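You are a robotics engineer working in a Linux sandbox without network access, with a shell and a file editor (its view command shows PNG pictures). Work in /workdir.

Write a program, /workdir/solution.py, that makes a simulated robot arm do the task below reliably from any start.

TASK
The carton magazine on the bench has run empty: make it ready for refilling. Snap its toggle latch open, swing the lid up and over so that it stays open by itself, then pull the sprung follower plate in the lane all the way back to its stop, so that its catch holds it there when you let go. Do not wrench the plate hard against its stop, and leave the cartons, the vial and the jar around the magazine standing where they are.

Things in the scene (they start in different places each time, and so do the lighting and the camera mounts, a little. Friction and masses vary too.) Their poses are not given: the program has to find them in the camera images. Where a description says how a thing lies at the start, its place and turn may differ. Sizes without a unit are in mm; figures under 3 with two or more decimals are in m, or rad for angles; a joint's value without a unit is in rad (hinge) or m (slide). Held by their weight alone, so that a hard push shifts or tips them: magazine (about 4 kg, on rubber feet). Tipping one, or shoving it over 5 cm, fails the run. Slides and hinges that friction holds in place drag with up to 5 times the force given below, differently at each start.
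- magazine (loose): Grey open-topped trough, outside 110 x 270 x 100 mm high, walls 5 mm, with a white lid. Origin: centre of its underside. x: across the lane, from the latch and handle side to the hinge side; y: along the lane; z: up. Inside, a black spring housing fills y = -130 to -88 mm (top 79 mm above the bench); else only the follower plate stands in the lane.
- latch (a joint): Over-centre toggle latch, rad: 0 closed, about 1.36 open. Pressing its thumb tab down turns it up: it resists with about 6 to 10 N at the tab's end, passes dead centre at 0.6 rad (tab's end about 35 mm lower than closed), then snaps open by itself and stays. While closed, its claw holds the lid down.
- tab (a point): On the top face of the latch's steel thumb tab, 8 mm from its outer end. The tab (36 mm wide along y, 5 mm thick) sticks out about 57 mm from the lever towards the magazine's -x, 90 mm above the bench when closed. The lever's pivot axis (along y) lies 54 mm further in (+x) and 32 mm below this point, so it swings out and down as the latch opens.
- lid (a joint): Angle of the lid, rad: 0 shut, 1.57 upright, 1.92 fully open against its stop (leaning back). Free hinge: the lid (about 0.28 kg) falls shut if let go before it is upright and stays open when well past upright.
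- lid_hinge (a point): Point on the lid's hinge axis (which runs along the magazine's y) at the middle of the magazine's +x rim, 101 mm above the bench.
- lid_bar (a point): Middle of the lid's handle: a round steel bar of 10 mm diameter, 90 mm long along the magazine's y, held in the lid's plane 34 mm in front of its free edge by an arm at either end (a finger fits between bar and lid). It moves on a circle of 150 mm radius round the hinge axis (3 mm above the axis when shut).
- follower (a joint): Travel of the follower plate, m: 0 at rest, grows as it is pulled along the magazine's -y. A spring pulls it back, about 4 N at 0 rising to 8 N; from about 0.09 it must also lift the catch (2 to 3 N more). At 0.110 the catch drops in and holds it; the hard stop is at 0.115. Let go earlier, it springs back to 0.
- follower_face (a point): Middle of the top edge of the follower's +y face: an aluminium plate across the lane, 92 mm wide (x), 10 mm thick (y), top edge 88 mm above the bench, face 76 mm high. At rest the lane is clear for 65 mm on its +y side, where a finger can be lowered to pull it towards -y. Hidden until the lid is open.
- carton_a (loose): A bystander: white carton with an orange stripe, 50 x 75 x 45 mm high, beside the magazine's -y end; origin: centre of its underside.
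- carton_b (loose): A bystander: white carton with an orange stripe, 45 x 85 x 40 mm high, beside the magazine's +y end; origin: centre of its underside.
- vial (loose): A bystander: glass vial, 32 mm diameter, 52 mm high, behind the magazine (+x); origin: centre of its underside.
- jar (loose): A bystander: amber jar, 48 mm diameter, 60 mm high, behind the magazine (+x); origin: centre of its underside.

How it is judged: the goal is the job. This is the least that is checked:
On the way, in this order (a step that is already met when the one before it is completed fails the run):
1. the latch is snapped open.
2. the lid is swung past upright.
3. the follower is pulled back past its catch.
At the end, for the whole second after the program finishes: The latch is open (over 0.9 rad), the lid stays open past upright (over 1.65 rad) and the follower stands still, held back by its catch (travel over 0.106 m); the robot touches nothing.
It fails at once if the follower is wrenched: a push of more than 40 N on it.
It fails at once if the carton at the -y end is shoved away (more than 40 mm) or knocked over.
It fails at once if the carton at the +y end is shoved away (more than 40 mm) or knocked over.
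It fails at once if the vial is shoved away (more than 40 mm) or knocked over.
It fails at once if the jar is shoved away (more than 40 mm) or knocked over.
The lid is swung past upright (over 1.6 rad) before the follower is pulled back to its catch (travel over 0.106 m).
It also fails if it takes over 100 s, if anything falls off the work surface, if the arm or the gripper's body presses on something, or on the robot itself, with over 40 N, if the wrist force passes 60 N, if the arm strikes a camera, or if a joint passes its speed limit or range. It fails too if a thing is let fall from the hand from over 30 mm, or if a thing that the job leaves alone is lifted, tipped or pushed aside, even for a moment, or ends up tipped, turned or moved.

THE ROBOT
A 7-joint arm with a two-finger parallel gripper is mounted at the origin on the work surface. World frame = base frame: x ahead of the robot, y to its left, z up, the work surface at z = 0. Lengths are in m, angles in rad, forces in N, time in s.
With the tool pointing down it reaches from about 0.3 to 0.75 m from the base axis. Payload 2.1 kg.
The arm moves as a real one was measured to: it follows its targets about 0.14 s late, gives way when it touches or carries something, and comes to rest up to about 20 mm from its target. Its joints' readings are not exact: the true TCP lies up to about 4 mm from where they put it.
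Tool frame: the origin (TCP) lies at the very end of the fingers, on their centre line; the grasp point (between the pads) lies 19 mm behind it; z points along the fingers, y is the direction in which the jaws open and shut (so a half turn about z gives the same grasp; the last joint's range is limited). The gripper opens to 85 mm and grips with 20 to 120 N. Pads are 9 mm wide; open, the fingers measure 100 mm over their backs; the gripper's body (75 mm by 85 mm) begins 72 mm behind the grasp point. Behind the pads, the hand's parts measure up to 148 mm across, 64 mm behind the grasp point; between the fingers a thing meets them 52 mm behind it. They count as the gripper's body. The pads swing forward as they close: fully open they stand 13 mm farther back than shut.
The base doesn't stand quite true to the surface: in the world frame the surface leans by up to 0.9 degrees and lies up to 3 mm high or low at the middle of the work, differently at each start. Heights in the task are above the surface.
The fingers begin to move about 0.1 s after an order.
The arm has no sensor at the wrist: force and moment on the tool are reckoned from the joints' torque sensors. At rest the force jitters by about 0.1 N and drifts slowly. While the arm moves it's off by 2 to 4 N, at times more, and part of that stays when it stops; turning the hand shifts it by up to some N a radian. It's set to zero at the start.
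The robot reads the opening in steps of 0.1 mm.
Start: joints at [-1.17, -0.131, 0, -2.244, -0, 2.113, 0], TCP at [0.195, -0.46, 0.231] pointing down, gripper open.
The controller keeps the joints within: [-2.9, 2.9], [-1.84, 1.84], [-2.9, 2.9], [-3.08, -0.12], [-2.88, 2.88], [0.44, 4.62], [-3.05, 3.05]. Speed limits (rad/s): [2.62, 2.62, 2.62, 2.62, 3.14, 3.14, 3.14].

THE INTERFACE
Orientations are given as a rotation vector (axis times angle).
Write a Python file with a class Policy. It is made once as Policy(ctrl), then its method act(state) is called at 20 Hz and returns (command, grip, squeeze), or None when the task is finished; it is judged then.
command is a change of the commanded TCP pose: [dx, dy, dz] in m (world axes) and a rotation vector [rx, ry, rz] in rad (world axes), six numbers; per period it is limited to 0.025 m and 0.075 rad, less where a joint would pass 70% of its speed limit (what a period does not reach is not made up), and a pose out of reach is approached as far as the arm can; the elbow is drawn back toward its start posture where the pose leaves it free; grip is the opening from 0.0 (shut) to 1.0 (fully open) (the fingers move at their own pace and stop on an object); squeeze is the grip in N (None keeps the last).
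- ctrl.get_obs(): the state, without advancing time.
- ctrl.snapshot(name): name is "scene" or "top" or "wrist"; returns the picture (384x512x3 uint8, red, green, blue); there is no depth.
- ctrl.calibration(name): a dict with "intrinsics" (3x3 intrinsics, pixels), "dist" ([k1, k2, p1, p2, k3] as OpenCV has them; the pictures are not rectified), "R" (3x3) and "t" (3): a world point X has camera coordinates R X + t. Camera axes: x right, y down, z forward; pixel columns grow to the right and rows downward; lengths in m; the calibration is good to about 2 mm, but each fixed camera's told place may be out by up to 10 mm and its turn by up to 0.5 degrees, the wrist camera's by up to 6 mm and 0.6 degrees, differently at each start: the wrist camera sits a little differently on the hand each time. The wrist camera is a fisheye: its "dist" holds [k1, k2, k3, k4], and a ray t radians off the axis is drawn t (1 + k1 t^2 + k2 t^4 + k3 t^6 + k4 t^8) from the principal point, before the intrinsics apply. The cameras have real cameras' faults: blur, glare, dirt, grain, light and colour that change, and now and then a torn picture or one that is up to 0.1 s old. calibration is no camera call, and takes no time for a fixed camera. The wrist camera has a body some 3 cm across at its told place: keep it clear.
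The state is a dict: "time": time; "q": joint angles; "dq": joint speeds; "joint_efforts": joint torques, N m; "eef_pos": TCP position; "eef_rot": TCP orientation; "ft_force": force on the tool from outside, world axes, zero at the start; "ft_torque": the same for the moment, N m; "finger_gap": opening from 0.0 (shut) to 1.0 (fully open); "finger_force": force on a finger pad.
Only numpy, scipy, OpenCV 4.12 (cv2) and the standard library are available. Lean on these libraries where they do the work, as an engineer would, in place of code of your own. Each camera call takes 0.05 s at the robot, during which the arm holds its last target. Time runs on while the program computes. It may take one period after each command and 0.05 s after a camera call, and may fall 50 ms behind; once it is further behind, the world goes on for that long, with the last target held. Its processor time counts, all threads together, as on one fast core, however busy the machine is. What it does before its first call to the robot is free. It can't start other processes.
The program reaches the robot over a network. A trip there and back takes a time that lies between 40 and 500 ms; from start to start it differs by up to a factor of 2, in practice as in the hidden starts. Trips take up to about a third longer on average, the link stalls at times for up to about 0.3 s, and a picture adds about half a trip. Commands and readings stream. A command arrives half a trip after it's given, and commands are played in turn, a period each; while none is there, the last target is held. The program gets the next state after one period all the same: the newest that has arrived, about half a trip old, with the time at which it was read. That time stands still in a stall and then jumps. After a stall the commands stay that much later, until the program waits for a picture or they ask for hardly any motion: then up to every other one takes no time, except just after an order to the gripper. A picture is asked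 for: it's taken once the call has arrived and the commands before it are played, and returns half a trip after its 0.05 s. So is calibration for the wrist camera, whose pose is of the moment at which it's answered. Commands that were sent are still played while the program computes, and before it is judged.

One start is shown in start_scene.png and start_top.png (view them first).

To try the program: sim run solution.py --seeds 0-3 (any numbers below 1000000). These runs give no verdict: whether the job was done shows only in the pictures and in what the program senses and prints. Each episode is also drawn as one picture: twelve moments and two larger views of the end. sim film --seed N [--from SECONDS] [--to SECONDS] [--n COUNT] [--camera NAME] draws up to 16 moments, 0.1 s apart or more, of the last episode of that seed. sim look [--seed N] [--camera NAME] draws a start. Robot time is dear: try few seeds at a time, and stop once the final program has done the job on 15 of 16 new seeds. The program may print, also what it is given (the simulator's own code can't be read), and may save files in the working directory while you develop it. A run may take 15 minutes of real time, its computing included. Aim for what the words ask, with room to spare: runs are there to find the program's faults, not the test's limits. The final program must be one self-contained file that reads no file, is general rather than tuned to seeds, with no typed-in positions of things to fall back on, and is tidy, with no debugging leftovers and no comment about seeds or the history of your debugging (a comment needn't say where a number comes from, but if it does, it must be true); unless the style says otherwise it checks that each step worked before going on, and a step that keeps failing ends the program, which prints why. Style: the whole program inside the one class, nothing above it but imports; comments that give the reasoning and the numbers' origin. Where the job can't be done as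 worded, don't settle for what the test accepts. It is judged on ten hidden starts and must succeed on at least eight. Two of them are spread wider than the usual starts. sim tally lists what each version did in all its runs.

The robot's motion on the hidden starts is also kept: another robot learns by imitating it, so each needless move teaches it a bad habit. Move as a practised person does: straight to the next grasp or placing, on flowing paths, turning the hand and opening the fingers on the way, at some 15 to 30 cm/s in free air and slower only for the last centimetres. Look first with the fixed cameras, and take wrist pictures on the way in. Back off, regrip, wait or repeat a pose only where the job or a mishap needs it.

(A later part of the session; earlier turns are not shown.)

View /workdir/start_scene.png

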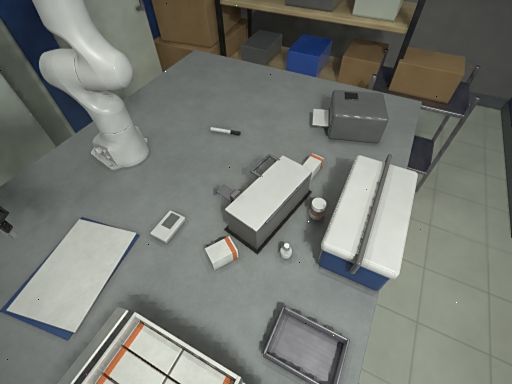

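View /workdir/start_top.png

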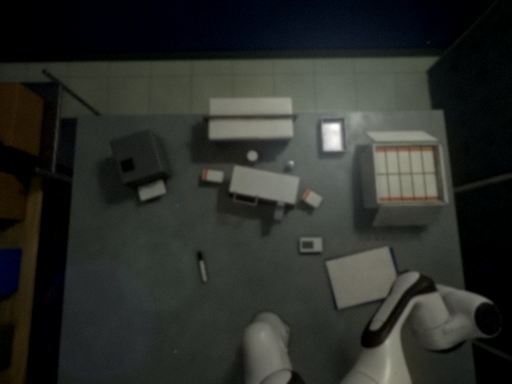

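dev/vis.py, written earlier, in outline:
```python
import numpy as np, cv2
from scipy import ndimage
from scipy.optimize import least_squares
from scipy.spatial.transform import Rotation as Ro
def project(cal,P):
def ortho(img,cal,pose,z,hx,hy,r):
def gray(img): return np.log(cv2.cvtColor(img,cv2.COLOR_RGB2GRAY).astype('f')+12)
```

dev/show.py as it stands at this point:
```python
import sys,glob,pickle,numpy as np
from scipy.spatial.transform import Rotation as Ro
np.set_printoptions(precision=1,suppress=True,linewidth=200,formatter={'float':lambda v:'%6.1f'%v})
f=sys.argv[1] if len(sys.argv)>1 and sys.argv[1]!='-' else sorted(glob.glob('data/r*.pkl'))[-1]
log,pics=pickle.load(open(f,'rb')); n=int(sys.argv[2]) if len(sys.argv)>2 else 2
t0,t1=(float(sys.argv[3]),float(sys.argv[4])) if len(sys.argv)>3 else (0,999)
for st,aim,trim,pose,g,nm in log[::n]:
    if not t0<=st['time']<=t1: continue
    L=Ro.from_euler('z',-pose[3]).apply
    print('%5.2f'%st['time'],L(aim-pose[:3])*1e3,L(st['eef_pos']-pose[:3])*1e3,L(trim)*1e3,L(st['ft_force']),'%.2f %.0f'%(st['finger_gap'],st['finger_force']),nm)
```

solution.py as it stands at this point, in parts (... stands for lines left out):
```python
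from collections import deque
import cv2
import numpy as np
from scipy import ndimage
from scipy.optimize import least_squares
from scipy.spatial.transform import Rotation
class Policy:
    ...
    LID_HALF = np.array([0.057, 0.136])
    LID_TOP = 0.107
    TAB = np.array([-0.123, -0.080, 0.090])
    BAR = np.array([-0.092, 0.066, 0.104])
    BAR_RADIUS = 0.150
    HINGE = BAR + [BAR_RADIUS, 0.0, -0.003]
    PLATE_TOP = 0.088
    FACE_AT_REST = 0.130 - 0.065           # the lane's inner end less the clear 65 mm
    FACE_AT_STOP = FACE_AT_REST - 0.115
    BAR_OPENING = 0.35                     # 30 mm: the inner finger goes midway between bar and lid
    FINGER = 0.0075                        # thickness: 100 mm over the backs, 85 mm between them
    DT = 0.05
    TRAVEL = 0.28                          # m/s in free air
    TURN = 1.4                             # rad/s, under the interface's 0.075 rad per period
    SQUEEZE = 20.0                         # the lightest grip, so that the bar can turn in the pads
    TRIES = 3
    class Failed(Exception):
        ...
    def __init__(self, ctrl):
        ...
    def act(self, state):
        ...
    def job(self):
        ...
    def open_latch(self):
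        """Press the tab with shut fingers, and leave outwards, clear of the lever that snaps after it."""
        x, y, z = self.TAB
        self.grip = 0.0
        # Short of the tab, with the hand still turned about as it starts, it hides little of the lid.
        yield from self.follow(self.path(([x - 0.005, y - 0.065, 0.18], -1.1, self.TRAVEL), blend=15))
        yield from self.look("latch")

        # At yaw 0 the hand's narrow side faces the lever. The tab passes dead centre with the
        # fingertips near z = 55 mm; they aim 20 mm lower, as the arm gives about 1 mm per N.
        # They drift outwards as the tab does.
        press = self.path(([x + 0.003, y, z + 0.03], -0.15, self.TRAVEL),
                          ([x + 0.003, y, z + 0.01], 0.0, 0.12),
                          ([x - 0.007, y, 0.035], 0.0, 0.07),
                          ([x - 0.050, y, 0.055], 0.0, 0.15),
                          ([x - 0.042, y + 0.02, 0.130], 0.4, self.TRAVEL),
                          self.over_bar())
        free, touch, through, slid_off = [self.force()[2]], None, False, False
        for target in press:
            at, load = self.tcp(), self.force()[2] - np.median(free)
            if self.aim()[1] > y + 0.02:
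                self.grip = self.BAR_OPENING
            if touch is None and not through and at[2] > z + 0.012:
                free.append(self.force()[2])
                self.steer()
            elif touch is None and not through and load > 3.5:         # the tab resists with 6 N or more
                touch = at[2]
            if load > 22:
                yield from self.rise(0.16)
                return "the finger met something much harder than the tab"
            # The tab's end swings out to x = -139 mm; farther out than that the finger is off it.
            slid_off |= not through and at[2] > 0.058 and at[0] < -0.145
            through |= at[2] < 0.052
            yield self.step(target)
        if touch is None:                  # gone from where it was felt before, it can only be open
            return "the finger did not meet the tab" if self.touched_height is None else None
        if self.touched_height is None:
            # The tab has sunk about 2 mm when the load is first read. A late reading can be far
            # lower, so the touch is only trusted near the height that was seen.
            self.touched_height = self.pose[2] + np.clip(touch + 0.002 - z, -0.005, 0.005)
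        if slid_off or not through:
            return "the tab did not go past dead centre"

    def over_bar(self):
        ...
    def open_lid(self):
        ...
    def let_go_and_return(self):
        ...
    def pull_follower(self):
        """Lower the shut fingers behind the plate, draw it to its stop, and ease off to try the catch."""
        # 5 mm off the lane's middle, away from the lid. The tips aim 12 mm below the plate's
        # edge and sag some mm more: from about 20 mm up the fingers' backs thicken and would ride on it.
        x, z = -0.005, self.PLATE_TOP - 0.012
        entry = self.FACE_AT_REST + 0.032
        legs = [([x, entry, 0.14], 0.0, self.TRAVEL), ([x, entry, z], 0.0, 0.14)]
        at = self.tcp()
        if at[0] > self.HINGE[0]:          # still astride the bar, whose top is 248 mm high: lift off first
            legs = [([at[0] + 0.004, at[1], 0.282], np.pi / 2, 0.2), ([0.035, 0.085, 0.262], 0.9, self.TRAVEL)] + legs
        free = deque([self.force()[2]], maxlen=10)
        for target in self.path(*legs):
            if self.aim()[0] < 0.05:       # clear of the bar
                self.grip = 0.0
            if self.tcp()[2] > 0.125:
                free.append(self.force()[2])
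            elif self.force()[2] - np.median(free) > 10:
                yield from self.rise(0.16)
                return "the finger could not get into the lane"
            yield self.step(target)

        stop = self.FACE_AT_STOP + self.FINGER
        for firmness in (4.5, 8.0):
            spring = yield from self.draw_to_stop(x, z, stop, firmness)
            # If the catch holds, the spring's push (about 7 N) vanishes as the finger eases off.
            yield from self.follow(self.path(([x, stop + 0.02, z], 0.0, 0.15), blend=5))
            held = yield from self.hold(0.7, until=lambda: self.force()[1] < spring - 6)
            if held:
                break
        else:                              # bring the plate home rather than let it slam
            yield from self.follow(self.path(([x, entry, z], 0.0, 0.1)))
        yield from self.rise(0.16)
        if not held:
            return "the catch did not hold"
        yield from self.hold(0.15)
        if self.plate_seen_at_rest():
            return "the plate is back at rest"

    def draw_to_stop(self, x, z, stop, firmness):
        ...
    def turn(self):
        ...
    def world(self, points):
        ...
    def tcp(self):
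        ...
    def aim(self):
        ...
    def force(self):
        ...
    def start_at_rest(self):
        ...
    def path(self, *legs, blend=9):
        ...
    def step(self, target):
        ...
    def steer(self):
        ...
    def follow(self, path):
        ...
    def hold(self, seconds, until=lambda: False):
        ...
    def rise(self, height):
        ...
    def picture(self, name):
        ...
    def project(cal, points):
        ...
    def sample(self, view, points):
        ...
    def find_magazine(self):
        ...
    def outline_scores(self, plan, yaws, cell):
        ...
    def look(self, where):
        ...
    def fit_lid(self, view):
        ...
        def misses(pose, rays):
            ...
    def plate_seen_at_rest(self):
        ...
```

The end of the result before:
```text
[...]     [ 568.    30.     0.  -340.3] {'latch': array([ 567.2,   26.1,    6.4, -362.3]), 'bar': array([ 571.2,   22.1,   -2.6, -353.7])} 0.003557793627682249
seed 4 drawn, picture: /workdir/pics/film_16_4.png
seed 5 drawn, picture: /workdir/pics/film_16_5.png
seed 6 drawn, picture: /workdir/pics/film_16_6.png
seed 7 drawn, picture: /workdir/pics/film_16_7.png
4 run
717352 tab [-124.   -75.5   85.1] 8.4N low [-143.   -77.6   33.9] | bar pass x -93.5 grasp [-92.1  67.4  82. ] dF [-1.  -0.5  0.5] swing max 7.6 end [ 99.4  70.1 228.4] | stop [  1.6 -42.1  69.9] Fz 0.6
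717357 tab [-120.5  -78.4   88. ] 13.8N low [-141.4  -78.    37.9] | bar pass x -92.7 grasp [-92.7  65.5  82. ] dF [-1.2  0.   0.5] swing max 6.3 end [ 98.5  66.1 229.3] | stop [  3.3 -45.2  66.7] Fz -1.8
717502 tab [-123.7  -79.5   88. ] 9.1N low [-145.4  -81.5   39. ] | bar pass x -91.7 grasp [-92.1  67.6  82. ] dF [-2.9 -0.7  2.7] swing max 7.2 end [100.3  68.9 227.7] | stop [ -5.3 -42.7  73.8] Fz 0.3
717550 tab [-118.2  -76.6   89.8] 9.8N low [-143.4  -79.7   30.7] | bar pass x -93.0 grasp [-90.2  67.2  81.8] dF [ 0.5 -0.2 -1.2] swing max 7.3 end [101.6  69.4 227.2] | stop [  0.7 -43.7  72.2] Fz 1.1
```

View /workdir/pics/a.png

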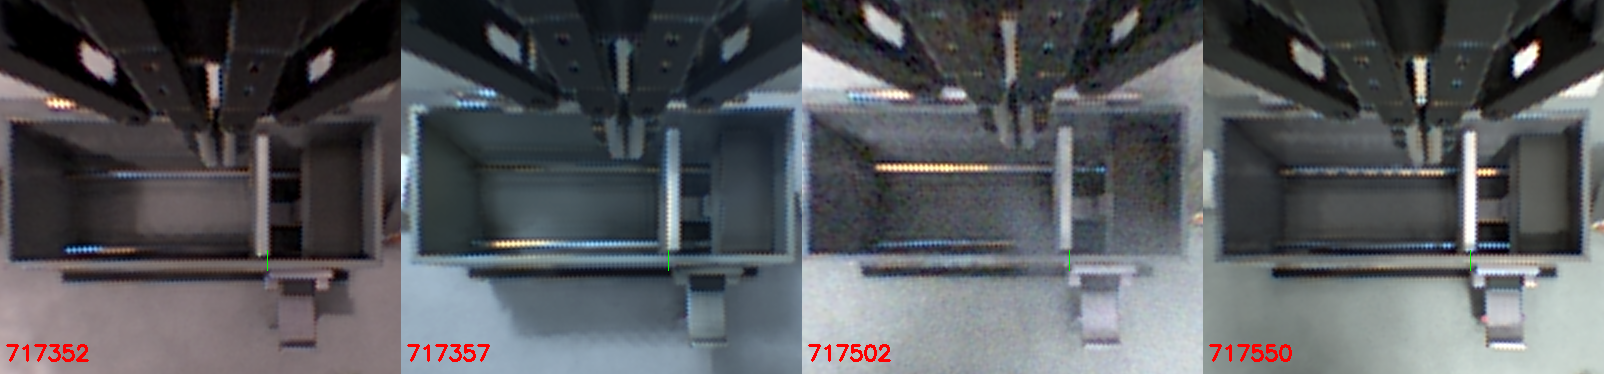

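```bash
cd /workdir; cat > dev/v5.py <<'E'
import sys,glob,pickle; sys.path.insert(0,'dev')
from vis import *
log,pics=pickle.load(open('data/r921676718.pkl','rb')); pose=log[-1][3]
c=Ro.from_euler('z',pose[3]).apply([-.19,-.07,0])+pose[:3]; m=[c[0],c[1],pose[3]]
rows=[]
for z in(.01,.02,.03,.04):
    ims=[cv2.cvtColor(ortho(p[1],p[2],m,z+pose[2],.08,.08,.0004),cv2.COLOR_RGB2GRAY) for p in (pics[1],pics[3],pics[4])]
    ims=[cv2.normalize(i,None,0,255,cv2.NORM_MINMAX) for i in ims]
    rows.append(np.dstack(ims))
cv2.imwrite('pics/b.png',np.hstack(rows))
E
python dev/v5.py; sim film --seed 7 --from 10 --to 18 --n 16
```

View /workdir/pics/b.png

```bash
cd /workdir; ls -t pics | head -3
```

```text
picture: /workdir/pics/part_1_7.png
```

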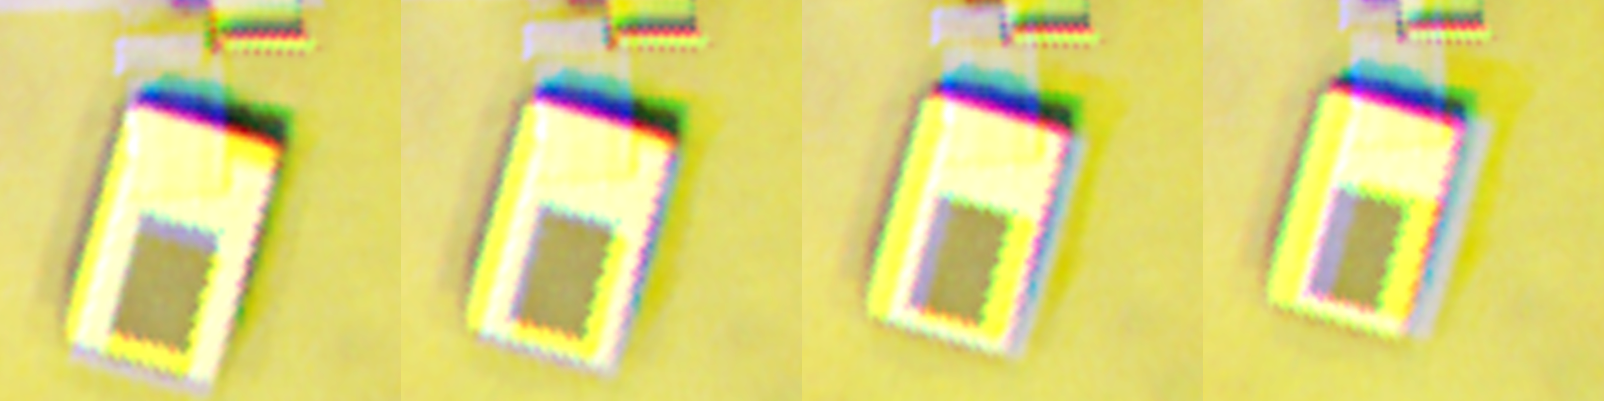

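```text
part_1_7.png
b.png
a.png
```

View /workdir/pics/part_1_7.png

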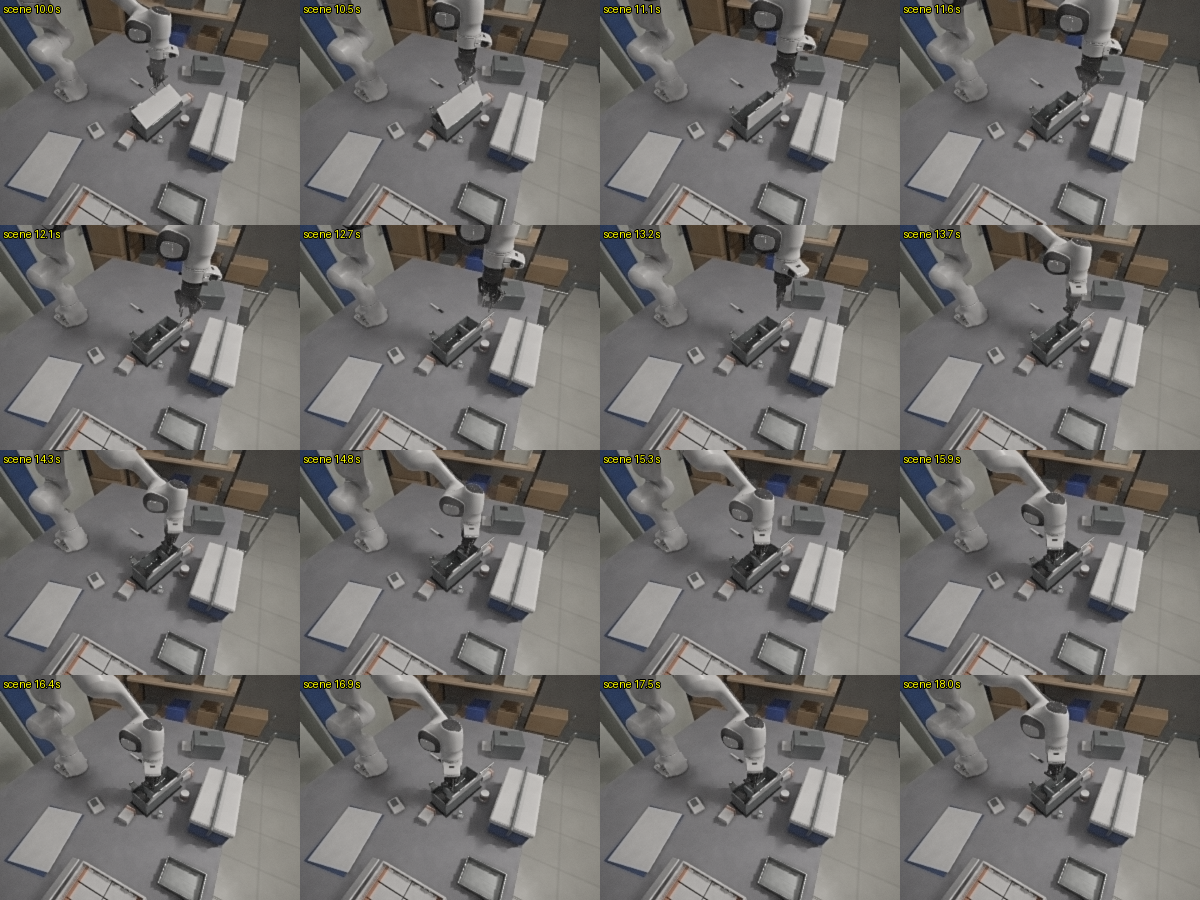

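```bash
cd /workdir; python - <<'E'
s=open('solution.py').read()
def rep(a,b):
    global s
    assert s.count(a)==1,a
    s=s.replace(a,b)
rep("y, 0.035], 0.0, 0.07)","y, 0.040], 0.0, 0.07)")
rep("y, 0.055], 0.0, 0.15)","y, 0.060], 0.0, 0.15)")
rep("through |= at[2] < 0.052","through |= at[2] < 0.054")
rep('''fingertips near z = 55 mm; they aim 20 mm lower, as the arm gives about 1 mm per N.
        # They drift outwards as the tab does.''','''fingertips near z = 58 mm; they aim 18 mm lower, as the arm gives about 1 mm per N, and no
        # lower, as flat things may lie on the bench there. They drift outwards as the tab does.''')
rep("aim 12 mm below","aim 10 mm below"); rep("self.PLATE_TOP - 0.012","self.PLATE_TOP - 0.010"); rep("sag some mm more","sag 2 to 9 mm more")
open('solution.py','w').write(s)
E
cat solution.py dev/wrap.py > dev/faults.py; cat >> dev/faults.py <<'E'
Logged=Policy
class Policy(Logged):
    seen=()
    def look(s,where):
        yield from super().look(where)
        if where not in s.seen:
            s.seen+=(where,)
            s.pose[:3]+=s.turn().apply([0,-.04,0] if where=='latch' else [-.03,0,0])
    def draw_to_stop(s,x,z,stop,f):
        if 'd' in s.seen: return (yield from super().draw_to_stop(x,z,stop,f))
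        s.seen+=('d',); r=[]
        for t in s.path(([x,stop-.005,z],0,.1)):
            r.append(s.force()[1]); yield s.step(t)
        print('short pull',np.median(r[-6:])); return np.median(r[-6:])
E
sim run dev/faults.py --seeds 8; python dev/show.py - 4 2.8 60 | cut -c1-150
```

```text
seed 8: ran (48.5 s, 0.24 s of it while the program computed)
  peaks (forces smoothed over 0.04 s; joint_speed as a share of its limit): {'wrist_N': 28.81, 'joint_speed': 0.45}
  printed:
    open_latch: the finger did not meet the tab
    open_latch: the finger did not meet the tab
    open_lid: the bar is not in the fingers
    open_lid: a finger landed on the handle or the lid
    short pull 1.4258994508545983
    pull_follower: the catch did not hold
    Done: latch open, lid open, follower held by its catch.
    /workdir/data/r921729539.pkl
    [612.    0.    0.   52.4] {'latch': array([607.9, -20.2,   2.7,  74.2]), 'bar': array([608.4, -21.4,  -3.4,  76.8])} 0.002628127360184813
seed 8 drawn, picture: /workdir/pics/film_17_8.png
1 run
 2.82 [-129.9 -146.8  180.3] [-213.7 -220.7  193.5] [   0.0    0.0    0.0] [  -0.5   -0.3   -0.2] 0.00 0 open_latch/follow
 3.02 [-128.0 -145.0  180.0] [-174.0 -175.6  186.6] [   0.0    0.0    0.0] [  -0.5    0.0   -0.0] 0.00 0 open_latch/follow
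 3.22 [-126.2 -109.8  179.2] [-143.5 -110.0  180.8] [   0.8   -0.9    0.0] [   1.0    0.7    0.7] 0.00 0 open_latch
 3.86 [-125.6 -107.0  173.6] [-131.4 -105.3  177.4] [   3.0   -3.1    0.0] [   1.1    1.1   -0.7] 0.00 0 open_latch
 4.06 [-124.0  -99.0  157.8] [-131.0 -106.1  177.6] [   5.3   -4.5    0.0] [  -0.4    0.8   -0.5] 0.00 0 open_latch
 4.27 [-122.2  -90.4  140.7] [-127.0 -103.2  171.3] [   6.7   -5.5    0.0] [   1.2    0.3    0.9] 0.00 0 open_latch
 4.45 [-120.6  -82.7  122.9] [-120.7  -97.5  157.4] [   6.0   -6.1    0.0] [   2.8   -0.5    0.9] 0.00 0 open_latch
 4.65 [-120.4  -80.0  102.7] [-115.8  -90.3  138.4] [   3.6   -5.9    0.0] [   2.8   -0.7    1.5] 0.00 0 open_latch
 4.87 [-122.2  -80.0   86.8] [-115.0  -83.7  117.9] [   1.1   -5.0    0.0] [   3.4   -0.6    1.3] 0.00 0 open_latch
 5.08 [-124.5  -80.0   73.0] [-118.4  -82.1   98.0] [  -0.3   -4.3    0.0] [   5.0    0.2    0.7] 0.00 0 open_latch
 5.27 [-126.8  -80.0   59.2] [-122.6  -81.8   83.1] [  -0.3   -4.3    0.0] [   4.5   -0.0    0.6] 0.00 0 open_latch
 5.47 [-130.4  -80.0   46.7] [-125.8  -81.3   70.4] [  -0.3   -4.3    0.0] [   4.8    1.3    1.5] 0.00 0 open_latch
 5.67 [-147.0  -80.0   48.2] [-128.2  -81.3   57.3] [  -0.3   -4.3    0.0] [   4.4    0.2    0.7] 0.00 0 open_latch
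 5.87 [-167.3  -77.2   67.7] [-133.9  -81.5   45.8] [  -0.3   -4.3    0.0] [   4.1    0.0    0.9] 0.00 0 open_latch
 6.07 [-166.6  -64.8  108.3] [-148.1  -83.9   41.9] [  -0.3   -4.3    0.0] [   5.4    0.3   -1.5] 0.00 0 open_latch
 6.26 [-154.3  -41.6  131.2] [-158.0  -84.4   61.8] [  -0.3   -4.3    0.0] [   3.8    0.3   -2.6] 0.00 0 open_latch
 6.47 [-137.0  -11.7  135.4] [-156.9  -70.8  107.0] [  -0.3   -4.3    0.0] [   4.9    0.1    0.4] 0.00 0 open_latch
 6.67 [-119.6   18.4  138.7] [-147.5  -42.5  131.5] [  -0.3   -4.3    0.0] [   4.6    1.4    1.3] 0.33 0 open_latch
 6.87 [-102.5   48.0  142.0] [-134.8   -9.9  136.2] [  -0.3   -4.3    0.0] [   6.0    2.2   -0.6] 0.35 0 open_latch
 7.08 [ -92.8   64.7  143.9] [-118.7   22.1  140.3] [  -0.3   -4.3    0.0] [   4.9    4.0   -1.1] 0.35 0 open_latch
 7.28 [ -92.0   66.0  144.0] [-103.0   49.6  143.0] [  -0.3   -4.3    0.0] [   4.9    4.4   -0.1] 0.35 0 open_latch/follow
 7.47 [ -92.4   63.7  144.4] [ -95.2   61.8  142.6] [  -0.3   -4.3    0.0] [   5.0    5.2    0.5] 0.35 0 open_latch/follow
 7.67 [ -94.3   52.6  146.3] [ -94.4   61.6  141.8] [  -0.3   -4.3    0.0] [   4.7    5.7    0.8] 0.10 0 open_latch/follow
 7.87 [ -97.7   32.8  149.7] [ -94.8   54.8  141.8] [  -0.3   -4.3    0.0] [   5.8    6.2   -0.3] 0.00 0 open_latch/follow
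 8.07 [-101.4   10.7  153.4] [ -95.9   40.2  142.1] [  -0.3   -4.3    0.0] [   4.6    4.6    0.5] 0.00 0 open_latch/follow
 8.27 [-105.2  -11.4  157.2] [ -97.6   20.1  143.3] [  -0.3   -4.3    0.0] [   6.4    4.8    0.1] 0.00 0 open_latch/follow
 8.47 [-109.0  -33.5  161.0] [ -99.7   -0.9  145.1] [  -0.3   -4.3    0.0] [   5.6    4.4    0.2] 0.00 0 open_latch/follow
 8.67 [-112.8  -55.7  164.8] [-102.9  -23.2  148.3] [  -0.3   -4.3    0.0] [   5.5    3.8   -1.0] 0.00 0 open_latch/follow
 8.88 [-116.5  -77.8  168.5] [-107.1  -46.6  152.6] [  -0.3   -4.3    0.0] [   5.1    2.8   -1.4] 0.00 0 open_latch/follow
 9.07 [-120.3  -99.9  172.3] [-111.0  -67.7  156.4] [  -0.3   -4.3    0.0] [   4.7    1.2    0.8] 0.00 0 open_latch/follow
 9.28 [-124.0 -121.6  176.0] [-115.5  -90.6  160.8] [  -0.3   -4.3    0.0] [   2.7    2.4   -0.3] 0.00 0 open_latch/follow
 9.46 [-126.8 -138.0  178.8] [-119.8 -110.5  165.4] [  -0.3   -4.3    0.0] [   2.5    1.2   -0.7] 0.00 0 open_latch/follow
 9.67 [-127.9 -144.4  179.9] [-124.8 -131.5  170.8] [  -0.3   -4.3    0.0] [   2.3    1.1   -0.4] 0.00 0 open_latch/follow
 9.87 [-128.0 -145.0  180.0] [-128.1 -144.6  174.7] [  -0.3   -4.3    0.0] [   0.7    1.8   -1.4] 0.00 0 open_latch/follow
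10.07 [-128.4 -152.7  179.2] [-129.4 -155.9  175.2] [  -0.1   -4.0    0.0] [  -0.2    1.6   -0.3] 0.00 0 open_latch
10.54 [-127.6 -145.6  173.4] [-129.5 -155.9  175.2] [   0.3   -2.6    0.0] [   0.1    1.2   -0.2] 0.00 0 open_latch
10.75 [-125.3 -125.8  157.3] [-129.0 -154.7  175.1] [   0.8   -1.3    0.0] [   1.3    0.2   -0.2] 0.00 0 open_latch
10.94 [-122.8 -104.2  139.7] [-127.4 -143.9  170.3] [   0.8   -0.5    0.0] [   1.3   -0.8    1.7] 0.00 0 open_latch
11.02 [-120.6  -85.5  121.3] [-126.7 -136.5  165.4] [   0.8   -0.4    0.0] [   2.2   -0.7    1.5] 0.00 0 open_latch
11.34 [-120.5  -80.1  101.1] [-123.7 -104.7  139.2] [   1.0   -0.4    0.0] [   2.9   -0.5    0.3] 0.00 0 open_latch
11.55 [-122.4  -80.0   85.6] [-122.1  -96.4  131.9] [   1.2   -0.1    0.0] [   3.1   -1.5    0.4] 0.00 0 open_latch
11.74 [-124.7  -80.0   71.8] [-121.1  -83.7  115.2] [   1.4    0.3    0.0] [   3.4    0.3    1.8] 0.00 0 open_latch
11.94 [-127.0  -80.0   58.0] [-122.2  -80.1   94.6] [   1.7    0.4    0.0] [   4.6    0.5    0.2] 0.00 0 open_latch
12.14 [-131.0  -80.0   46.0] [-123.3  -79.4   79.2] [   1.7    0.4    0.0] [   3.7    0.1    0.7] 0.00 0 open_latch
12.34 [-149.1  -80.0   49.2] [-124.8  -78.7   66.5] [   1.7    0.4    0.0] [   4.4   -0.1    2.6] 0.00 0 open_latch
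12.53 [-167.9  -76.5   70.6] [-126.2  -78.6   54.8] [   1.7    0.4    0.0] [   5.0    0.2    1.0] -0.00 0 open_latch
12.74 [-165.9  -63.3  111.6] [-133.3  -78.7   44.9] [   1.7    0.4    0.0] [   6.9   -0.5    0.1] -0.00 0 open_latch
12.93 [-152.9  -39.1  131.8] [-147.6  -78.9   44.3] [   1.7    0.4    0.0] [   5.5    1.0   -2.0] 0.00 0 open_latch
13.14 [-135.5   -9.1  135.7] [-156.1  -75.7   74.0] [   1.7    0.4    0.0] [   4.0   -0.3   -1.4] 0.00 0 open_latch
13.35 [-118.1   21.0  139.0] [-153.1  -58.5  118.0] [   1.7    0.4    0.0] [   4.5   -1.2    0.7] 0.14 0 open_latch
13.54 [-101.1   50.3  142.3] [-142.3  -28.1  133.6] [   1.7    0.4    0.0] [   5.7    1.6   -1.1] 0.35 0 open_latch
13.74 [ -92.5   65.2  143.9] [-129.5    4.2  137.7] [   1.7    0.4    0.0] [   4.0    2.6   -0.2] 0.35 0 open_latch
13.94 [ -92.0   65.8  144.0] [-113.3   33.8  141.2] [   1.7    0.4    0.0] [   4.7    4.1   -0.8] 0.35 0 open_latch/follow
14.13 [ -92.7   61.9  144.7] [ -99.0   57.9  143.0] [   1.7    0.4    0.0] [   4.5    4.7   -0.5] 0.35 0 open_latch/follow
14.34 [ -95.0   48.2  147.0] [ -92.7   66.3  142.1] [   1.7    0.4    0.0] [   5.4    4.2    0.4] 0.31 0 open_latch/follow
14.54 [ -98.6   27.3  150.6] [ -92.5   65.1  141.6] [   1.7    0.4    0.0] [   5.3    5.6   -0.4] 0.00 0 open_latch/follow
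14.74 [-102.4    5.2  154.4] [ -93.0   55.7  141.6] [   1.7    0.4    0.0] [   5.9    5.1   -0.8] 0.00 0 open_latch/follow
14.94 [-106.2  -17.0  158.2] [ -94.0   38.7  141.9] [   1.7    0.4    0.0] [   6.6    6.1   -0.1] 0.00 0 open_latch/follow
15.15 [-109.9  -39.1  161.9] [ -95.7   16.3  143.1] [   1.7    0.4    0.0] [   6.8    4.2    0.0] 0.00 0 open_latch/follow
15.34 [-113.7  -61.2  165.7] [ -98.6   -5.8  145.8] [   1.7    0.4    0.0] [   5.9    3.4   -0.9] 0.00 0 open_latch/follow
15.54 [-117.5  -83.3  169.5] [-102.5  -28.1  150.1] [   1.7    0.4    0.0] [   5.0    2.1   -0.7] 0.00 0 open_latch/follow
15.74 [-121.2 -105.4  173.2] [-106.6  -50.0  154.2] [   1.7    0.4    0.0] [   5.1    2.1   -0.5] 0.00 0 open_latch/follow
15.94 [-124.8 -126.5  176.8] [-110.6  -72.1  158.0] [   1.7    0.4    0.0] [   4.0    1.6    0.1] 0.00 0 open_latch/follow
16.14 [-127.2 -140.5  179.2] [-114.8  -94.1  162.1] [   1.7    0.4    0.0] [   2.1    1.4   -0.5] 0.00 0 open_latch/follow
16.35 [-128.0 -144.8  180.0] [-119.6 -116.5  167.1] [   1.7    0.4    0.0] [   1.8    2.3   -1.2] 0.00 0 open_latch/follow
16.53 [-128.0 -145.0  180.0] [-123.5 -133.2  171.3] [   1.7    0.4    0.0] [   2.2    0.8   -0.8] 0.00 0 open_latch/look/look/hold
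17.18 [-127.5 -154.8  179.0] [-125.8 -154.7  173.9] [   1.3    0.7    0.0] [   0.9    1.6   -0.5] 0.00 0 open_latch
17.38 [-126.4 -143.7  170.3] [-125.8 -154.8  173.9] [   0.7    1.0    0.0] [   0.9    1.5   -0.8] 0.00 0 open_latch
17.57 [-124.2 -122.2  153.2] [-124.9 -152.5  173.8] [  -0.1    1.9    0.0] [   0.4    0.1    0.2] 0.00 0 open_latch
17.78 [-122.0 -100.0  135.8] [-125.3 -136.9  166.6] [  -0.4    1.9    0.0] [   0.4   -1.4   -0.1] 0.00 0 open_latch
17.98 [-120.3  -83.2  116.8] [-125.6 -122.2  155.2] [  -0.0    1.5    0.0] [   2.6   -1.8    0.6] 0.00 0 open_latch
18.18 [-120.8  -80.0   97.2] [-123.9 -102.0  138.8] [   0.6    1.1    0.0] [   2.7   -0.1    0.0] 0.00 0 open_latch
18.38 [-122.9  -80.0   82.5] [-122.1  -83.5  119.8] [   1.3    0.7    0.0] [   3.7    0.4    0.1] 0.00 0 open_latch
18.58 [-125.2  -80.0   68.7] [-122.2  -79.1  100.2] [   1.9    0.3    0.0] [   4.9    0.6   -0.1] 0.00 0 open_latch
18.77 [-127.5  -80.0   54.9] [-124.6  -78.9   86.7] [   1.9    0.3    0.0] [   0.8    0.2    7.0] -0.00 4 open_latch
18.98 [-133.5  -80.0   45.1] [-127.3  -79.0   80.8] [   1.9    0.3    0.0] [   0.3   -0.2    8.1] -0.00 4 open_latch
19.17 [-154.6  -79.8   52.1] [-131.2  -79.0   68.1] [   1.9    0.3    0.0] [   1.3   -0.7    4.5] -0.00 2 open_latch
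19.38 [-169.1  -74.4   78.8] [-133.2  -78.7   49.6] [   1.9    0.3    0.0] [   4.7    0.3    0.8] -0.00 0 open_latch
19.57 [-163.8  -58.9  118.9] [-144.8  -77.1   42.4] [   1.9    0.3    0.0] [   5.4    1.1   -1.5] 0.00 0 open_latch
19.77 [-149.1  -32.6  133.0] [-154.5  -76.2   59.5] [   1.9    0.3    0.0] [   4.0    0.9   -2.8] 0.00 0 open_latch
19.97 [-131.7   -2.5  136.4] [-155.4  -68.1  100.8] [   1.9    0.3    0.0] [   4.5   -0.4   -1.2] 0.01 0 open_latch
20.18 [-114.2   27.7  139.7] [-146.8  -40.5  130.8] [   1.9    0.3    0.0] [   5.0    0.7    0.2] 0.34 0 open_latch
20.38 [ -98.1   55.5  142.8] [-134.4   -7.2  136.6] [   1.9    0.3    0.0] [   4.5    1.0   -0.4] 0.35 0 open_latch
20.57 [ -92.1   65.8  144.0] [-119.3   23.0  140.1] [   1.9    0.3    0.0] [   5.6    4.3   -0.7] 0.35 0 open_latch
20.77 [ -92.0   66.0  144.0] [-103.0   50.7  142.7] [   1.9    0.3    0.0] [   4.6    4.0    1.0] 0.35 0 open_lid/look/look/hold
21.32 [ -62.9   69.5  142.2] [ -61.5   69.5  141.0] [   2.0    0.1    0.0] [   4.1    3.7   -0.3] 0.35 0 open_lid
21.52 [ -75.4   68.0  132.2] [ -61.5   69.5  141.0] [   1.8    0.1    0.0] [   4.3    3.8   -0.5] 0.35 0 open_lid
21.71 [ -89.4   66.3  116.6] [ -62.4   68.9  140.1] [   1.3    0.3    0.0] [   5.0    4.7    1.0] 0.35 0 open_lid
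21.92 [ -92.0   66.0   99.0] [ -75.1   66.6  127.2] [   0.5    0.7    0.0] [   5.5    3.7    1.6] 0.35 0 open_lid
22.12 [ -92.0   66.0   85.5] [ -88.2   65.5  109.5] [  -1.2    1.0    0.0] [   3.9    4.3    1.5] 0.35 0 open_lid
22.32 [ -92.0   66.0   83.0] [ -93.6   66.2   96.6] [  -1.2    1.1    0.0] [   5.2    5.4    0.0] 0.35 0 open_lid
22.52 [ -92.0   66.0   83.0] [ -95.4   66.9   85.6] [  -1.2    1.1    0.0] [   5.4    4.8    0.3] 0.35 0 open_lid/hold
22.72 [ -92.1   66.0   83.4] [ -95.3   66.8   82.8] [  -1.2    1.1    0.0] [   5.2    4.9    1.1] 0.19 0 open_lid
22.93 [ -92.2   66.0   84.3] [ -95.2   66.8   82.8] [  -1.2    1.1    0.0] [   5.0    4.5    1.4] 0.00 0 open_lid/let_go_and_return/hold
23.12 [ -92.2   66.0   84.5] [ -95.2   66.7   82.8] [  -1.2    1.1    0.0] [   4.9    4.8    1.5] 0.07 0 open_lid/let_go_and_return/rise/follow
23.30 [ -92.2   66.0   97.6] [ -95.2   66.7   82.8] [  -1.2    1.1    0.0] [   5.0    4.7    1.5] 0.35 0 open_lid/let_go_and_return/rise/follow
23.52 [ -92.2   66.0  130.5] [ -95.1   66.6   82.9] [  -1.2    1.1    0.0] [   4.7    4.5    0.8] 0.35 0 open_lid/let_go_and_return/rise/follow
23.71 [ -92.2   66.0  142.7] [ -91.7   66.3   92.8] [  -1.2    1.1    0.0] [   3.8    5.8   -2.5] 0.35 1 open_lid/let_go_and_return/rise/follow
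23.90 [ -92.2   66.0  143.1] [ -89.4   65.5  120.9] [  -1.2    1.1    0.0] [   5.1    4.7   -0.5] 0.35 0 open_lid/let_go_and_return/follow
24.12 [ -92.0   66.0  143.9] [ -88.7   65.4  139.2] [  -1.2    1.1    0.0] [   6.6    5.1   -0.9] 0.35 0 open_lid/let_go_and_return/follow
24.31 [ -92.0   66.0  144.0] [ -89.1   65.5  139.6] [  -1.2    1.1    0.0] [   5.7    5.2   -1.5] 0.35 0 open_lid/look/look/hold
24.77 [-112.4   60.9  142.5] [-111.0   60.0  139.5] [  -2.2    1.3    0.0] [   5.7    5.0   -1.2] 0.35 0 open_lid
24.98 [-102.2   63.5  130.5] [-111.0   60.1  139.5] [  -3.2    1.6    0.0] [   6.0    5.1   -1.2] 0.35 0 open_lid
25.18 [ -92.9   65.8  112.6] [-111.2   61.0  139.0] [  -3.0    1.9    0.0] [   5.8    4.5   -0.0] 0.35 0 open_lid
25.39 [ -92.0   66.0   94.9] [-109.2   64.3  128.5] [  -1.4    1.6    0.0] [   3.7    4.4    1.1] 0.35 0 open_lid
25.58 [ -92.0   66.0   84.1] [-103.8   66.6  109.4] [   2.5    1.2    0.0] [   5.2    4.7    0.2] 0.35 0 open_lid
25.78 [ -92.0   66.0   94.2] [-102.9   66.7  106.9] [   2.5    1.2    0.0] [  -3.5    5.7   15.9] 0.35 8 open_lid/follow
25.98 [ -92.0   66.0  131.5] [-102.8   66.7  107.0] [   2.5    1.2    0.0] [  -4.4    5.5   15.0] 0.35 7 open_lid/follow
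26.06 [ -92.0   66.0  143.9] [-102.7   66.7  107.2] [   2.5    1.2    0.0] [  -4.5    5.2   11.7] 0.35 6 open_lid/follow
26.38 [ -92.0   66.0  144.0] [ -88.4   65.7  122.8] [   2.5    1.2    0.0] [   5.4    4.9   -0.7] 0.35 0 open_lid/look/look/hold
26.97 [ -99.0   70.0  139.9] [ -93.9   70.5  136.1] [  -0.1    1.3    0.0] [   4.5    5.7   -1.7] 0.35 0 open_lid
27.17 [ -93.9   67.1  122.2] [ -93.9   70.4  136.0] [  -2.7    1.3    0.0] [   4.4    5.8   -1.5] 0.35 0 open_lid
27.36 [ -92.0   66.0  103.1] [ -95.5   69.2  134.6] [  -4.0    1.0    0.0] [   6.1    5.4    0.9] 0.35 0 open_lid
27.57 [ -92.0   66.0   87.5] [ -97.7   66.7  120.5] [  -3.1    1.1    0.0] [   5.0    4.7    1.3] 0.35 0 open_lid
27.77 [ -92.0   66.0   83.0] [ -97.9   66.2  100.3] [  -0.6    1.1    0.0] [   4.9    5.3    1.1] 0.35 0 open_lid
27.96 [ -92.0   66.0   83.0] [ -97.1   66.5   85.2] [  -0.0    1.1    0.0] [   4.3    5.8    0.7] 0.35 0 open_lid/hold
28.17 [ -92.0   66.0   83.1] [ -96.8   66.4   81.0] [  -0.0    1.1    0.0] [   5.0    5.0    0.9] 0.28 0 open_lid
28.37 [ -91.7   66.2   88.6] [ -94.4   66.4   81.5] [  -0.0    1.1    0.0] [   4.1    5.5   -0.4] 0.10 22 open_lid
28.57 [ -89.1   66.4  108.7] [ -94.4   66.4   81.5] [  -0.0    1.1    0.0] [   4.1    5.3   -0.6] 0.10 22 open_lid
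28.77 [ -80.3   66.6  138.8] [ -94.2   66.4   82.6] [  -0.0    1.1    0.0] [   2.6    5.1   -3.6] 0.10 22 open_lid
28.98 [ -64.4   66.7  168.1] [ -93.1   66.5   98.8] [  -0.0    1.1    0.0] [   1.8    5.4   -5.9] 0.10 22 open_lid
29.18 [ -42.5   66.8  193.2] [ -85.4   66.8  131.1] [  -0.0    1.1    0.0] [   0.7    5.7   -3.1] 0.10 21 open_lid
29.36 [ -15.0   67.1  212.4] [ -69.8   67.3  162.7] [  -0.0    1.1    0.0] [   2.7    5.3   -5.2] 0.10 21 open_lid
29.55 [  17.4   67.3  223.8] [ -46.3   67.9  191.4] [  -0.0    1.1    0.0] [   4.0    5.1   -5.2] 0.10 20 open_lid
29.77 [  50.9   67.6  228.3] [ -19.0   68.6  212.5] [  -0.0    1.1    0.0] [   0.9    5.9   -1.3] 0.10 20 open_lid
29.97 [  80.2   68.0  226.9] [   9.9   69.4  226.3] [  -0.0    1.1    0.0] [   1.0    5.3    0.6] 0.10 20 open_lid
30.16 [  96.9   68.5  224.4] [  42.3   70.2  233.9] [  -0.0    1.1    0.0] [   1.4    6.6    3.6] 0.10 20 open_lid
30.37 [  99.9   69.1  224.5] [  74.4   70.9  232.7] [  -0.0    1.1    0.0] [   4.0    6.8    6.3] 0.10 20 open_lid
30.57 [ 100.1   69.5  225.2] [  93.7   71.4  228.5] [  -0.0    1.1    0.0] [   5.0    5.7    4.7] 0.10 21 open_lid
30.77 [ 100.1   69.5  225.2] [  97.8   71.6  227.4] [  -0.0    1.1    0.0] [   4.1    5.0    3.0] 0.10 20 open_lid/hold
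30.97 [ 100.3   69.7  232.5] [  97.6   71.2  226.2] [  -0.0    1.1    0.0] [   4.7    4.7   -0.4] 0.25 0 pull_follower
31.17 [ 100.0   71.1  263.0] [  97.2   70.2  222.9] [  -0.0    1.1    0.0] [   4.7    5.0   -0.3] 0.42 0 pull_follower
31.36 [  85.1   74.9  276.2] [  97.9   70.5  233.1] [  -0.0    1.1    0.0] [   5.4    4.9   -1.9] 0.42 0 pull_follower
31.57 [  57.8   80.4  268.7] [  99.3   70.8  261.1] [  -0.0    1.1    0.0] [   6.5    4.1   -0.8] 0.42 0 pull_follower
31.77 [  34.4   85.5  251.8] [  88.2   74.5  270.8] [  -0.0    1.1    0.0] [   7.4    3.8    0.1] 0.42 0 pull_follower
31.98 [  20.3   89.4  217.1] [  65.4   81.5  261.3] [  -0.0    1.1    0.0] [   6.9    3.7    1.0] 0.41 0 pull_follower
32.17 [   7.8   93.2  179.1] [  44.0   86.0  240.0] [  -0.0    1.1    0.0] [   6.4    2.5    1.4] 0.09 0 pull_follower
32.37 [  -2.5   96.3  142.9] [  27.2   88.5  201.5] [  -0.0    1.1    0.0] [   5.3    1.4    0.7] 0.00 0 pull_follower
32.57 [  -5.0   97.0  112.9] [  11.9   91.6  160.7] [  -0.0    1.1    0.0] [   5.1    1.3    0.8] 0.00 0 pull_follower
32.77 [  -5.0   97.0   87.2] [  -1.7   94.6  129.7] [  -0.0    1.1    0.0] [   4.5    0.4    0.4] 0.00 0 pull_follower
32.97 [  -5.0   97.0   78.1] [  -7.0   94.6  104.9] [  -0.0    1.1    0.0] [   4.2    0.5    1.4] 0.00 0 pull_follower
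33.17 [  -5.0   95.4   78.0] [  -7.2   94.2   87.2] [  -0.0    1.1    0.0] [  -1.8    0.2    9.0] -0.00 4 pull_follower/draw_to_stop
33.38 [  -5.0   81.9   78.0] [  -6.7   94.1   87.2] [  -0.0    1.1    0.0] [   0.1   -0.3    8.8] -0.00 4 pull_follower/draw_to_stop
33.57 [  -5.0   62.0   78.0] [  -6.6   93.6   87.2] [  -0.0    1.1    0.0] [  -0.2    4.1    8.5] -0.00 4 pull_follower/draw_to_stop
33.77 [  -5.0   42.0   78.0] [  -6.3   86.0   87.2] [  -0.0    1.1    0.0] [  -1.5    6.2   11.2] -0.00 5 pull_follower/draw_to_stop
33.98 [  -5.0   22.0   78.0] [  -5.8   65.8   87.2] [  -0.0    1.1    0.0] [  -1.1    6.8   10.4] -0.00 5 pull_follower/draw_to_stop
34.17 [  -5.0    2.0   78.0] [  -5.6   46.8   87.3] [  -0.0    1.1    0.0] [   2.0    8.1    7.3] -0.00 4 pull_follower/draw_to_stop
34.37 [  -5.0  -18.0   78.0] [  -5.4   26.1   86.9] [  -0.0    1.1    0.0] [   4.0    2.1    0.2] 0.00 0 pull_follower/draw_to_stop
34.57 [  -5.0  -37.4   78.0] [  -9.0   -3.6   79.8] [  -0.0    1.1    0.0] [   4.7    2.2   -0.4] 0.00 0 pull_follower/draw_to_stop
34.77 [  -5.0  -47.0   78.0] [ -11.8  -24.5   76.6] [  -0.0    1.1    0.0] [   4.1    2.1   -0.2] 0.00 0 pull_follower/draw_to_stop
34.97 [  -5.0  -44.4   78.0] [ -12.3  -39.9   77.8] [  -0.0    1.1    0.0] [   4.8    1.0    0.3] 0.00 0 pull_follower/follow
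35.17 [  -5.0  -24.0   78.0] [ -12.0  -46.7   78.3] [  -0.0    1.1    0.0] [   4.6    1.7    0.2] 0.00 0 pull_follower/follow
35.37 [  -5.0  -22.5   78.0] [ -10.8  -39.1   77.9] [  -0.0    1.1    0.0] [   3.7   -0.3   -0.1] 0.00 0 pull_follower/hold
35.58 [  -5.0  -22.5   78.0] [  -8.4  -23.3   77.7] [  -0.0    1.1    0.0] [   4.3   -0.1   -0.6] 0.00 0 pull_follower/hold
35.77 [  -5.0  -22.5   78.0] [  -8.2  -21.3   77.6] [  -0.0    1.1    0.0] [   3.8   -0.5   -0.4] 0.00 0 pull_follower/hold
35.98 [  -5.0  -22.5   78.0] [  -8.2  -21.3   77.6] [  -0.0    1.1    0.0] [   4.0   -0.4   -0.5] 0.00 0 pull_follower/hold
36.17 [  -5.0  -26.8   78.0] [  -8.2  -21.3   77.6] [  -0.0    1.1    0.0] [   4.1   -0.1   -0.3] 0.00 0 pull_follower/draw_to_stop/draw_to_stop
36.38 [  -5.0  -39.6   78.0] [  -8.2  -21.5   77.6] [  -0.0    1.1    0.0] [   4.2    0.2   -0.4] 0.00 0 pull_follower/draw_to_stop/draw_to_stop
36.57 [  -5.0  -47.5   78.0] [  -9.0  -27.2   77.6] [  -0.0    1.1    0.0] [   3.7    2.0   -0.6] 0.00 0 pull_follower/draw_to_stop/draw_to_stop
36.77 [  -5.0  -54.5   78.0] [ -10.9  -38.9   77.6] [  -0.0    1.1    0.0] [   3.8    1.3    0.1] 0.00 0 pull_follower/draw_to_stop/draw_to_stop
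36.97 [  -5.0  -61.5   78.0] [ -11.6  -46.9   77.9] [  -0.0    1.1    0.0] [   4.6    0.5    0.7] 0.00 0 pull_follower/draw_to_stop/draw_to_stop
37.17 [  -5.0  -68.5   78.0] [ -11.2  -53.0   78.0] [  -0.0    1.1    0.0] [   4.4    5.7    0.1] -0.00 2 pull_follower/draw_to_stop/draw_to_stop
37.38 [  -5.0  -75.5   78.0] [ -11.1  -52.9   77.9] [  -0.0    1.1    0.0] [   2.5    5.3    0.7] -0.00 2 pull_follower/draw_to_stop/draw_to_stop
37.57 [  -5.0  -80.1   78.0] [ -11.1  -53.3   77.9] [  -0.0    1.1    0.0] [   2.5    7.6    0.7] -0.00 3 pull_follower/follow
37.77 [  -5.0  -58.2   78.0] [ -11.2  -53.7   77.9] [  -0.0    1.1    0.0] [   1.7   10.9    0.8] -0.00 4 pull_follower/follow
37.97 [  -5.0  -29.4   78.0] [ -11.0  -52.7   77.9] [  -0.0    1.1    0.0] [   0.7    3.8    1.0] -0.00 2 pull_follower/follow
38.17 [  -5.0  -22.5   78.0] [  -9.8  -46.3   77.9] [  -0.0    1.1    0.0] [   3.6   -2.2   -0.6] 0.00 0 pull_follower/hold
38.37 [  -5.0  -22.5   78.0] [  -6.3  -24.3   77.8] [  -0.0    1.1    0.0] [   4.3   -0.4   -0.1] 0.00 0 pull_follower/hold
38.58 [  -5.0  -22.5   78.0] [  -5.3  -17.1   77.8] [  -0.0    1.1    0.0] [   4.3   -2.0   -1.2] 0.00 0 pull_follower/hold
38.77 [  -5.0  -22.5   78.0] [  -5.3  -17.1   77.8] [  -0.0    1.1    0.0] [   4.5   -1.5   -1.2] 0.00 0 pull_follower/hold
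38.97 [  -5.0  -20.9   78.0] [  -5.3  -17.2   77.8] [  -0.0    1.1    0.0] [   4.4   -1.3   -1.0] 0.00 0 pull_follower/follow
39.17 [  -5.0   -7.4   78.0] [  -5.3  -17.2   77.8] [  -0.0    1.1    0.0] [   4.4   -1.0   -0.9] 0.00 0 pull_follower/follow
39.36 [  -5.0   12.5   78.0] [  -5.2  -16.2   77.8] [  -0.0    1.1    0.0] [   3.5   -1.0   -0.9] 0.00 0 pull_follower/follow
39.57 [  -5.0   32.5   78.0] [  -4.2   -1.8   77.3] [  -0.0    1.1    0.0] [   4.2   -0.4   -0.8] 0.00 0 pull_follower/follow
39.77 [  -5.0   52.5   78.0] [  -3.6   21.1   76.2] [  -0.0    1.1    0.0] [   4.3   -0.6    0.7] 0.00 0 pull_follower/follow
39.97 [  -5.0   72.5   78.0] [  -3.3   42.0   75.4] [  -0.0    1.1    0.0] [   4.1   -1.0   -0.5] 0.00 0 pull_follower/follow
40.17 [  -5.0   90.7   78.0] [  -3.3   53.8   75.1] [  -0.0    1.1    0.0] [   4.8   -1.5   -0.0] 0.00 0 pull_follower/follow
40.37 [  -5.0   96.9   78.0] [  -3.3   68.2   75.1] [  -0.0    1.1    0.0] [   3.6   -1.1   -0.5] 0.00 0 pull_follower/follow
40.57 [  -5.0   97.0   81.3] [  -3.4   77.0   75.1] [  -0.0    1.1    0.0] [   3.6   -7.3    2.8] -0.00 4 pull_follower/rise/follow
40.77 [  -5.0   97.0  108.2] [  -3.4   77.1   75.2] [  -0.0    1.1    0.0] [   3.0   -8.5    2.7] -0.00 4 pull_follower/rise/follow
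40.96 [  -5.0   97.0  145.2] [  -3.3   77.1   75.3] [  -0.0    1.1    0.0] [   3.5   -8.8   -1.4] -0.00 4 pull_follower/rise/follow
41.17 [  -5.0   97.0  159.6] [  -3.6   77.1   78.4] [  -0.0    1.1    0.0] [   4.9   -8.1   -9.7] -0.00 4 pull_follower/rise/follow
41.38 [  -5.0   97.0  158.6] [  -0.2   84.4  114.7] [  -0.0    1.1    0.0] [   3.6   -0.3   -1.4] 0.00 0 pull_follower
41.57 [  -5.0   97.0  138.0] [   0.7   95.5  154.7] [  -0.0    1.1    0.0] [   3.3    1.1   -0.0] 0.00 0 pull_follower
41.77 [  -5.0   97.0  108.0] [  -0.9   96.0  160.3] [  -0.0    1.1    0.0] [   4.2    2.1    0.5] 0.00 0 pull_follower
41.96 [  -5.0   97.0   84.3] [  -5.5   95.9  148.6] [  -0.0    1.1    0.0] [   4.6    0.1    2.3] 0.00 0 pull_follower
42.17 [  -5.0   97.0   78.0] [  -6.9   96.4  116.6] [  -0.0    1.1    0.0] [   4.9    0.2    0.8] 0.00 0 pull_follower
42.37 [  -5.0   94.9   78.0] [  -7.3   96.7   87.8] [  -0.0    1.1    0.0] [   3.9   -0.2    0.2] 0.00 0 pull_follower/draw_to_stop/draw_to_stop
42.57 [  -5.0   77.4   78.0] [  -6.2   96.6   87.2] [  -0.0    1.1    0.0] [   1.6    0.3    8.6] -0.00 4 pull_follower/draw_to_stop/draw_to_stop
42.77 [  -5.0   51.5   78.0] [  -6.1   96.3   87.2] [  -0.0    1.1    0.0] [   1.4    2.5    8.6] -0.00 4 pull_follower/draw_to_stop/draw_to_stop
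42.97 [  -5.0   25.5   78.0] [  -6.0   92.8   87.2] [  -0.0    1.1    0.0] [   0.4    6.8    8.2] -0.00 5 pull_follower/draw_to_stop/draw_to_stop
43.17 [  -5.0   -0.5   78.0] [  -5.3   73.1   87.1] [  -0.0    1.1    0.0] [  -1.7    8.3   12.1] -0.00 6 pull_follower/draw_to_stop/draw_to_stop
43.36 [  -5.0  -25.7   78.0] [  -5.1   47.0   87.2] [  -0.0    1.1    0.0] [   2.2    8.0    8.1] -0.00 4 pull_follower/draw_to_stop/draw_to_stop
43.56 [  -5.0  -41.2   78.0] [  -5.2   18.3   87.0] [  -0.0    1.1    0.0] [   4.7    3.6    0.2] 0.00 0 pull_follower/draw_to_stop/draw_to_stop
43.77 [  -5.0  -48.5   78.0] [ -10.5  -21.1   79.3] [  -0.0    1.1    0.0] [   5.1    1.1   -0.6] 0.00 0 pull_follower/draw_to_stop/draw_to_stop
43.98 [  -5.0  -55.5   78.0] [ -13.1  -41.1   76.5] [  -0.0    1.1    0.0] [   4.2    1.8   -0.6] 0.00 0 pull_follower/draw_to_stop/draw_to_stop
44.17 [  -5.0  -62.5   78.0] [ -12.1  -46.3   77.8] [  -0.0    1.1    0.0] [   3.4    2.8   -0.6] 0.00 0 pull_follower/draw_to_stop/draw_to_stop
44.37 [  -5.0  -69.5   78.0] [ -11.6  -51.2   78.2] [  -0.0    1.1    0.0] [   4.4    3.0   -1.1] 0.00 0 pull_follower/draw_to_stop/draw_to_stop
44.58 [  -5.0  -76.5   78.0] [ -10.6  -56.2   79.0] [  -0.0    1.1    0.0] [   3.4    1.9   -0.8] 0.00 0 pull_follower/draw_to_stop/draw_to_stop
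44.77 [  -5.0  -83.4   78.0] [ -10.6  -64.5   78.9] [  -0.0    1.1    0.0] [   4.1    3.0    1.5] 0.00 1 pull_follower/draw_to_stop/draw_to_stop
44.98 [  -5.0  -87.2   78.0] [ -10.2  -72.1   78.9] [  -0.0    1.1    0.0] [   3.1    1.6    1.4] 0.00 0 pull_follower/draw_to_stop/draw_to_stop
45.17 [  -5.0  -86.9   78.0] [  -9.8  -78.6   79.0] [  -0.0    1.1    0.0] [   3.5    2.9    1.1] 0.00 0 pull_follower/follow
45.37 [  -5.0  -65.0   78.0] [  -9.4  -83.4   79.0] [  -0.0    1.1    0.0] [   3.4    2.3    0.1] 0.00 1 pull_follower/follow
45.57 [  -5.0  -35.2   78.0] [  -9.2  -84.3   79.0] [  -0.0    1.1    0.0] [   2.6    1.9    0.2] 0.00 1 pull_follower/follow
45.76 [  -5.0  -22.5   78.0] [  -7.7  -77.9   78.9] [  -0.0    1.1    0.0] [   3.0   -2.8    1.0] -0.00 1 pull_follower/follow
45.97 [  -5.0  -22.5   81.3] [  -2.2  -50.3   78.6] [  -0.0    1.1    0.0] [   3.8   -0.2    0.5] 0.00 0 pull_follower/rise/follow
46.17 [  -5.0  -22.5  108.2] [  -1.3  -22.1   75.7] [  -0.0    1.1    0.0] [   5.6    1.0   -1.0] 0.00 0 pull_follower/rise/follow
46.36 [  -5.0  -22.5  145.2] [  -1.3  -19.7   75.9] [  -0.0    1.1    0.0] [   5.2    0.2   -2.0] 0.00 0 pull_follower/rise/follow
46.56 [  -5.0  -22.5  159.6] [  -0.4  -20.3   92.7] [  -0.0    1.1    0.0] [   4.3    1.4   -1.3] 0.00 0 pull_follower/rise/follow
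46.77 [  -5.0  -22.5  160.0] [   0.5  -20.3  134.5] [  -0.0    1.1    0.0] [   5.0    0.8   -0.2] 0.00 0 pull_follower/hold
```

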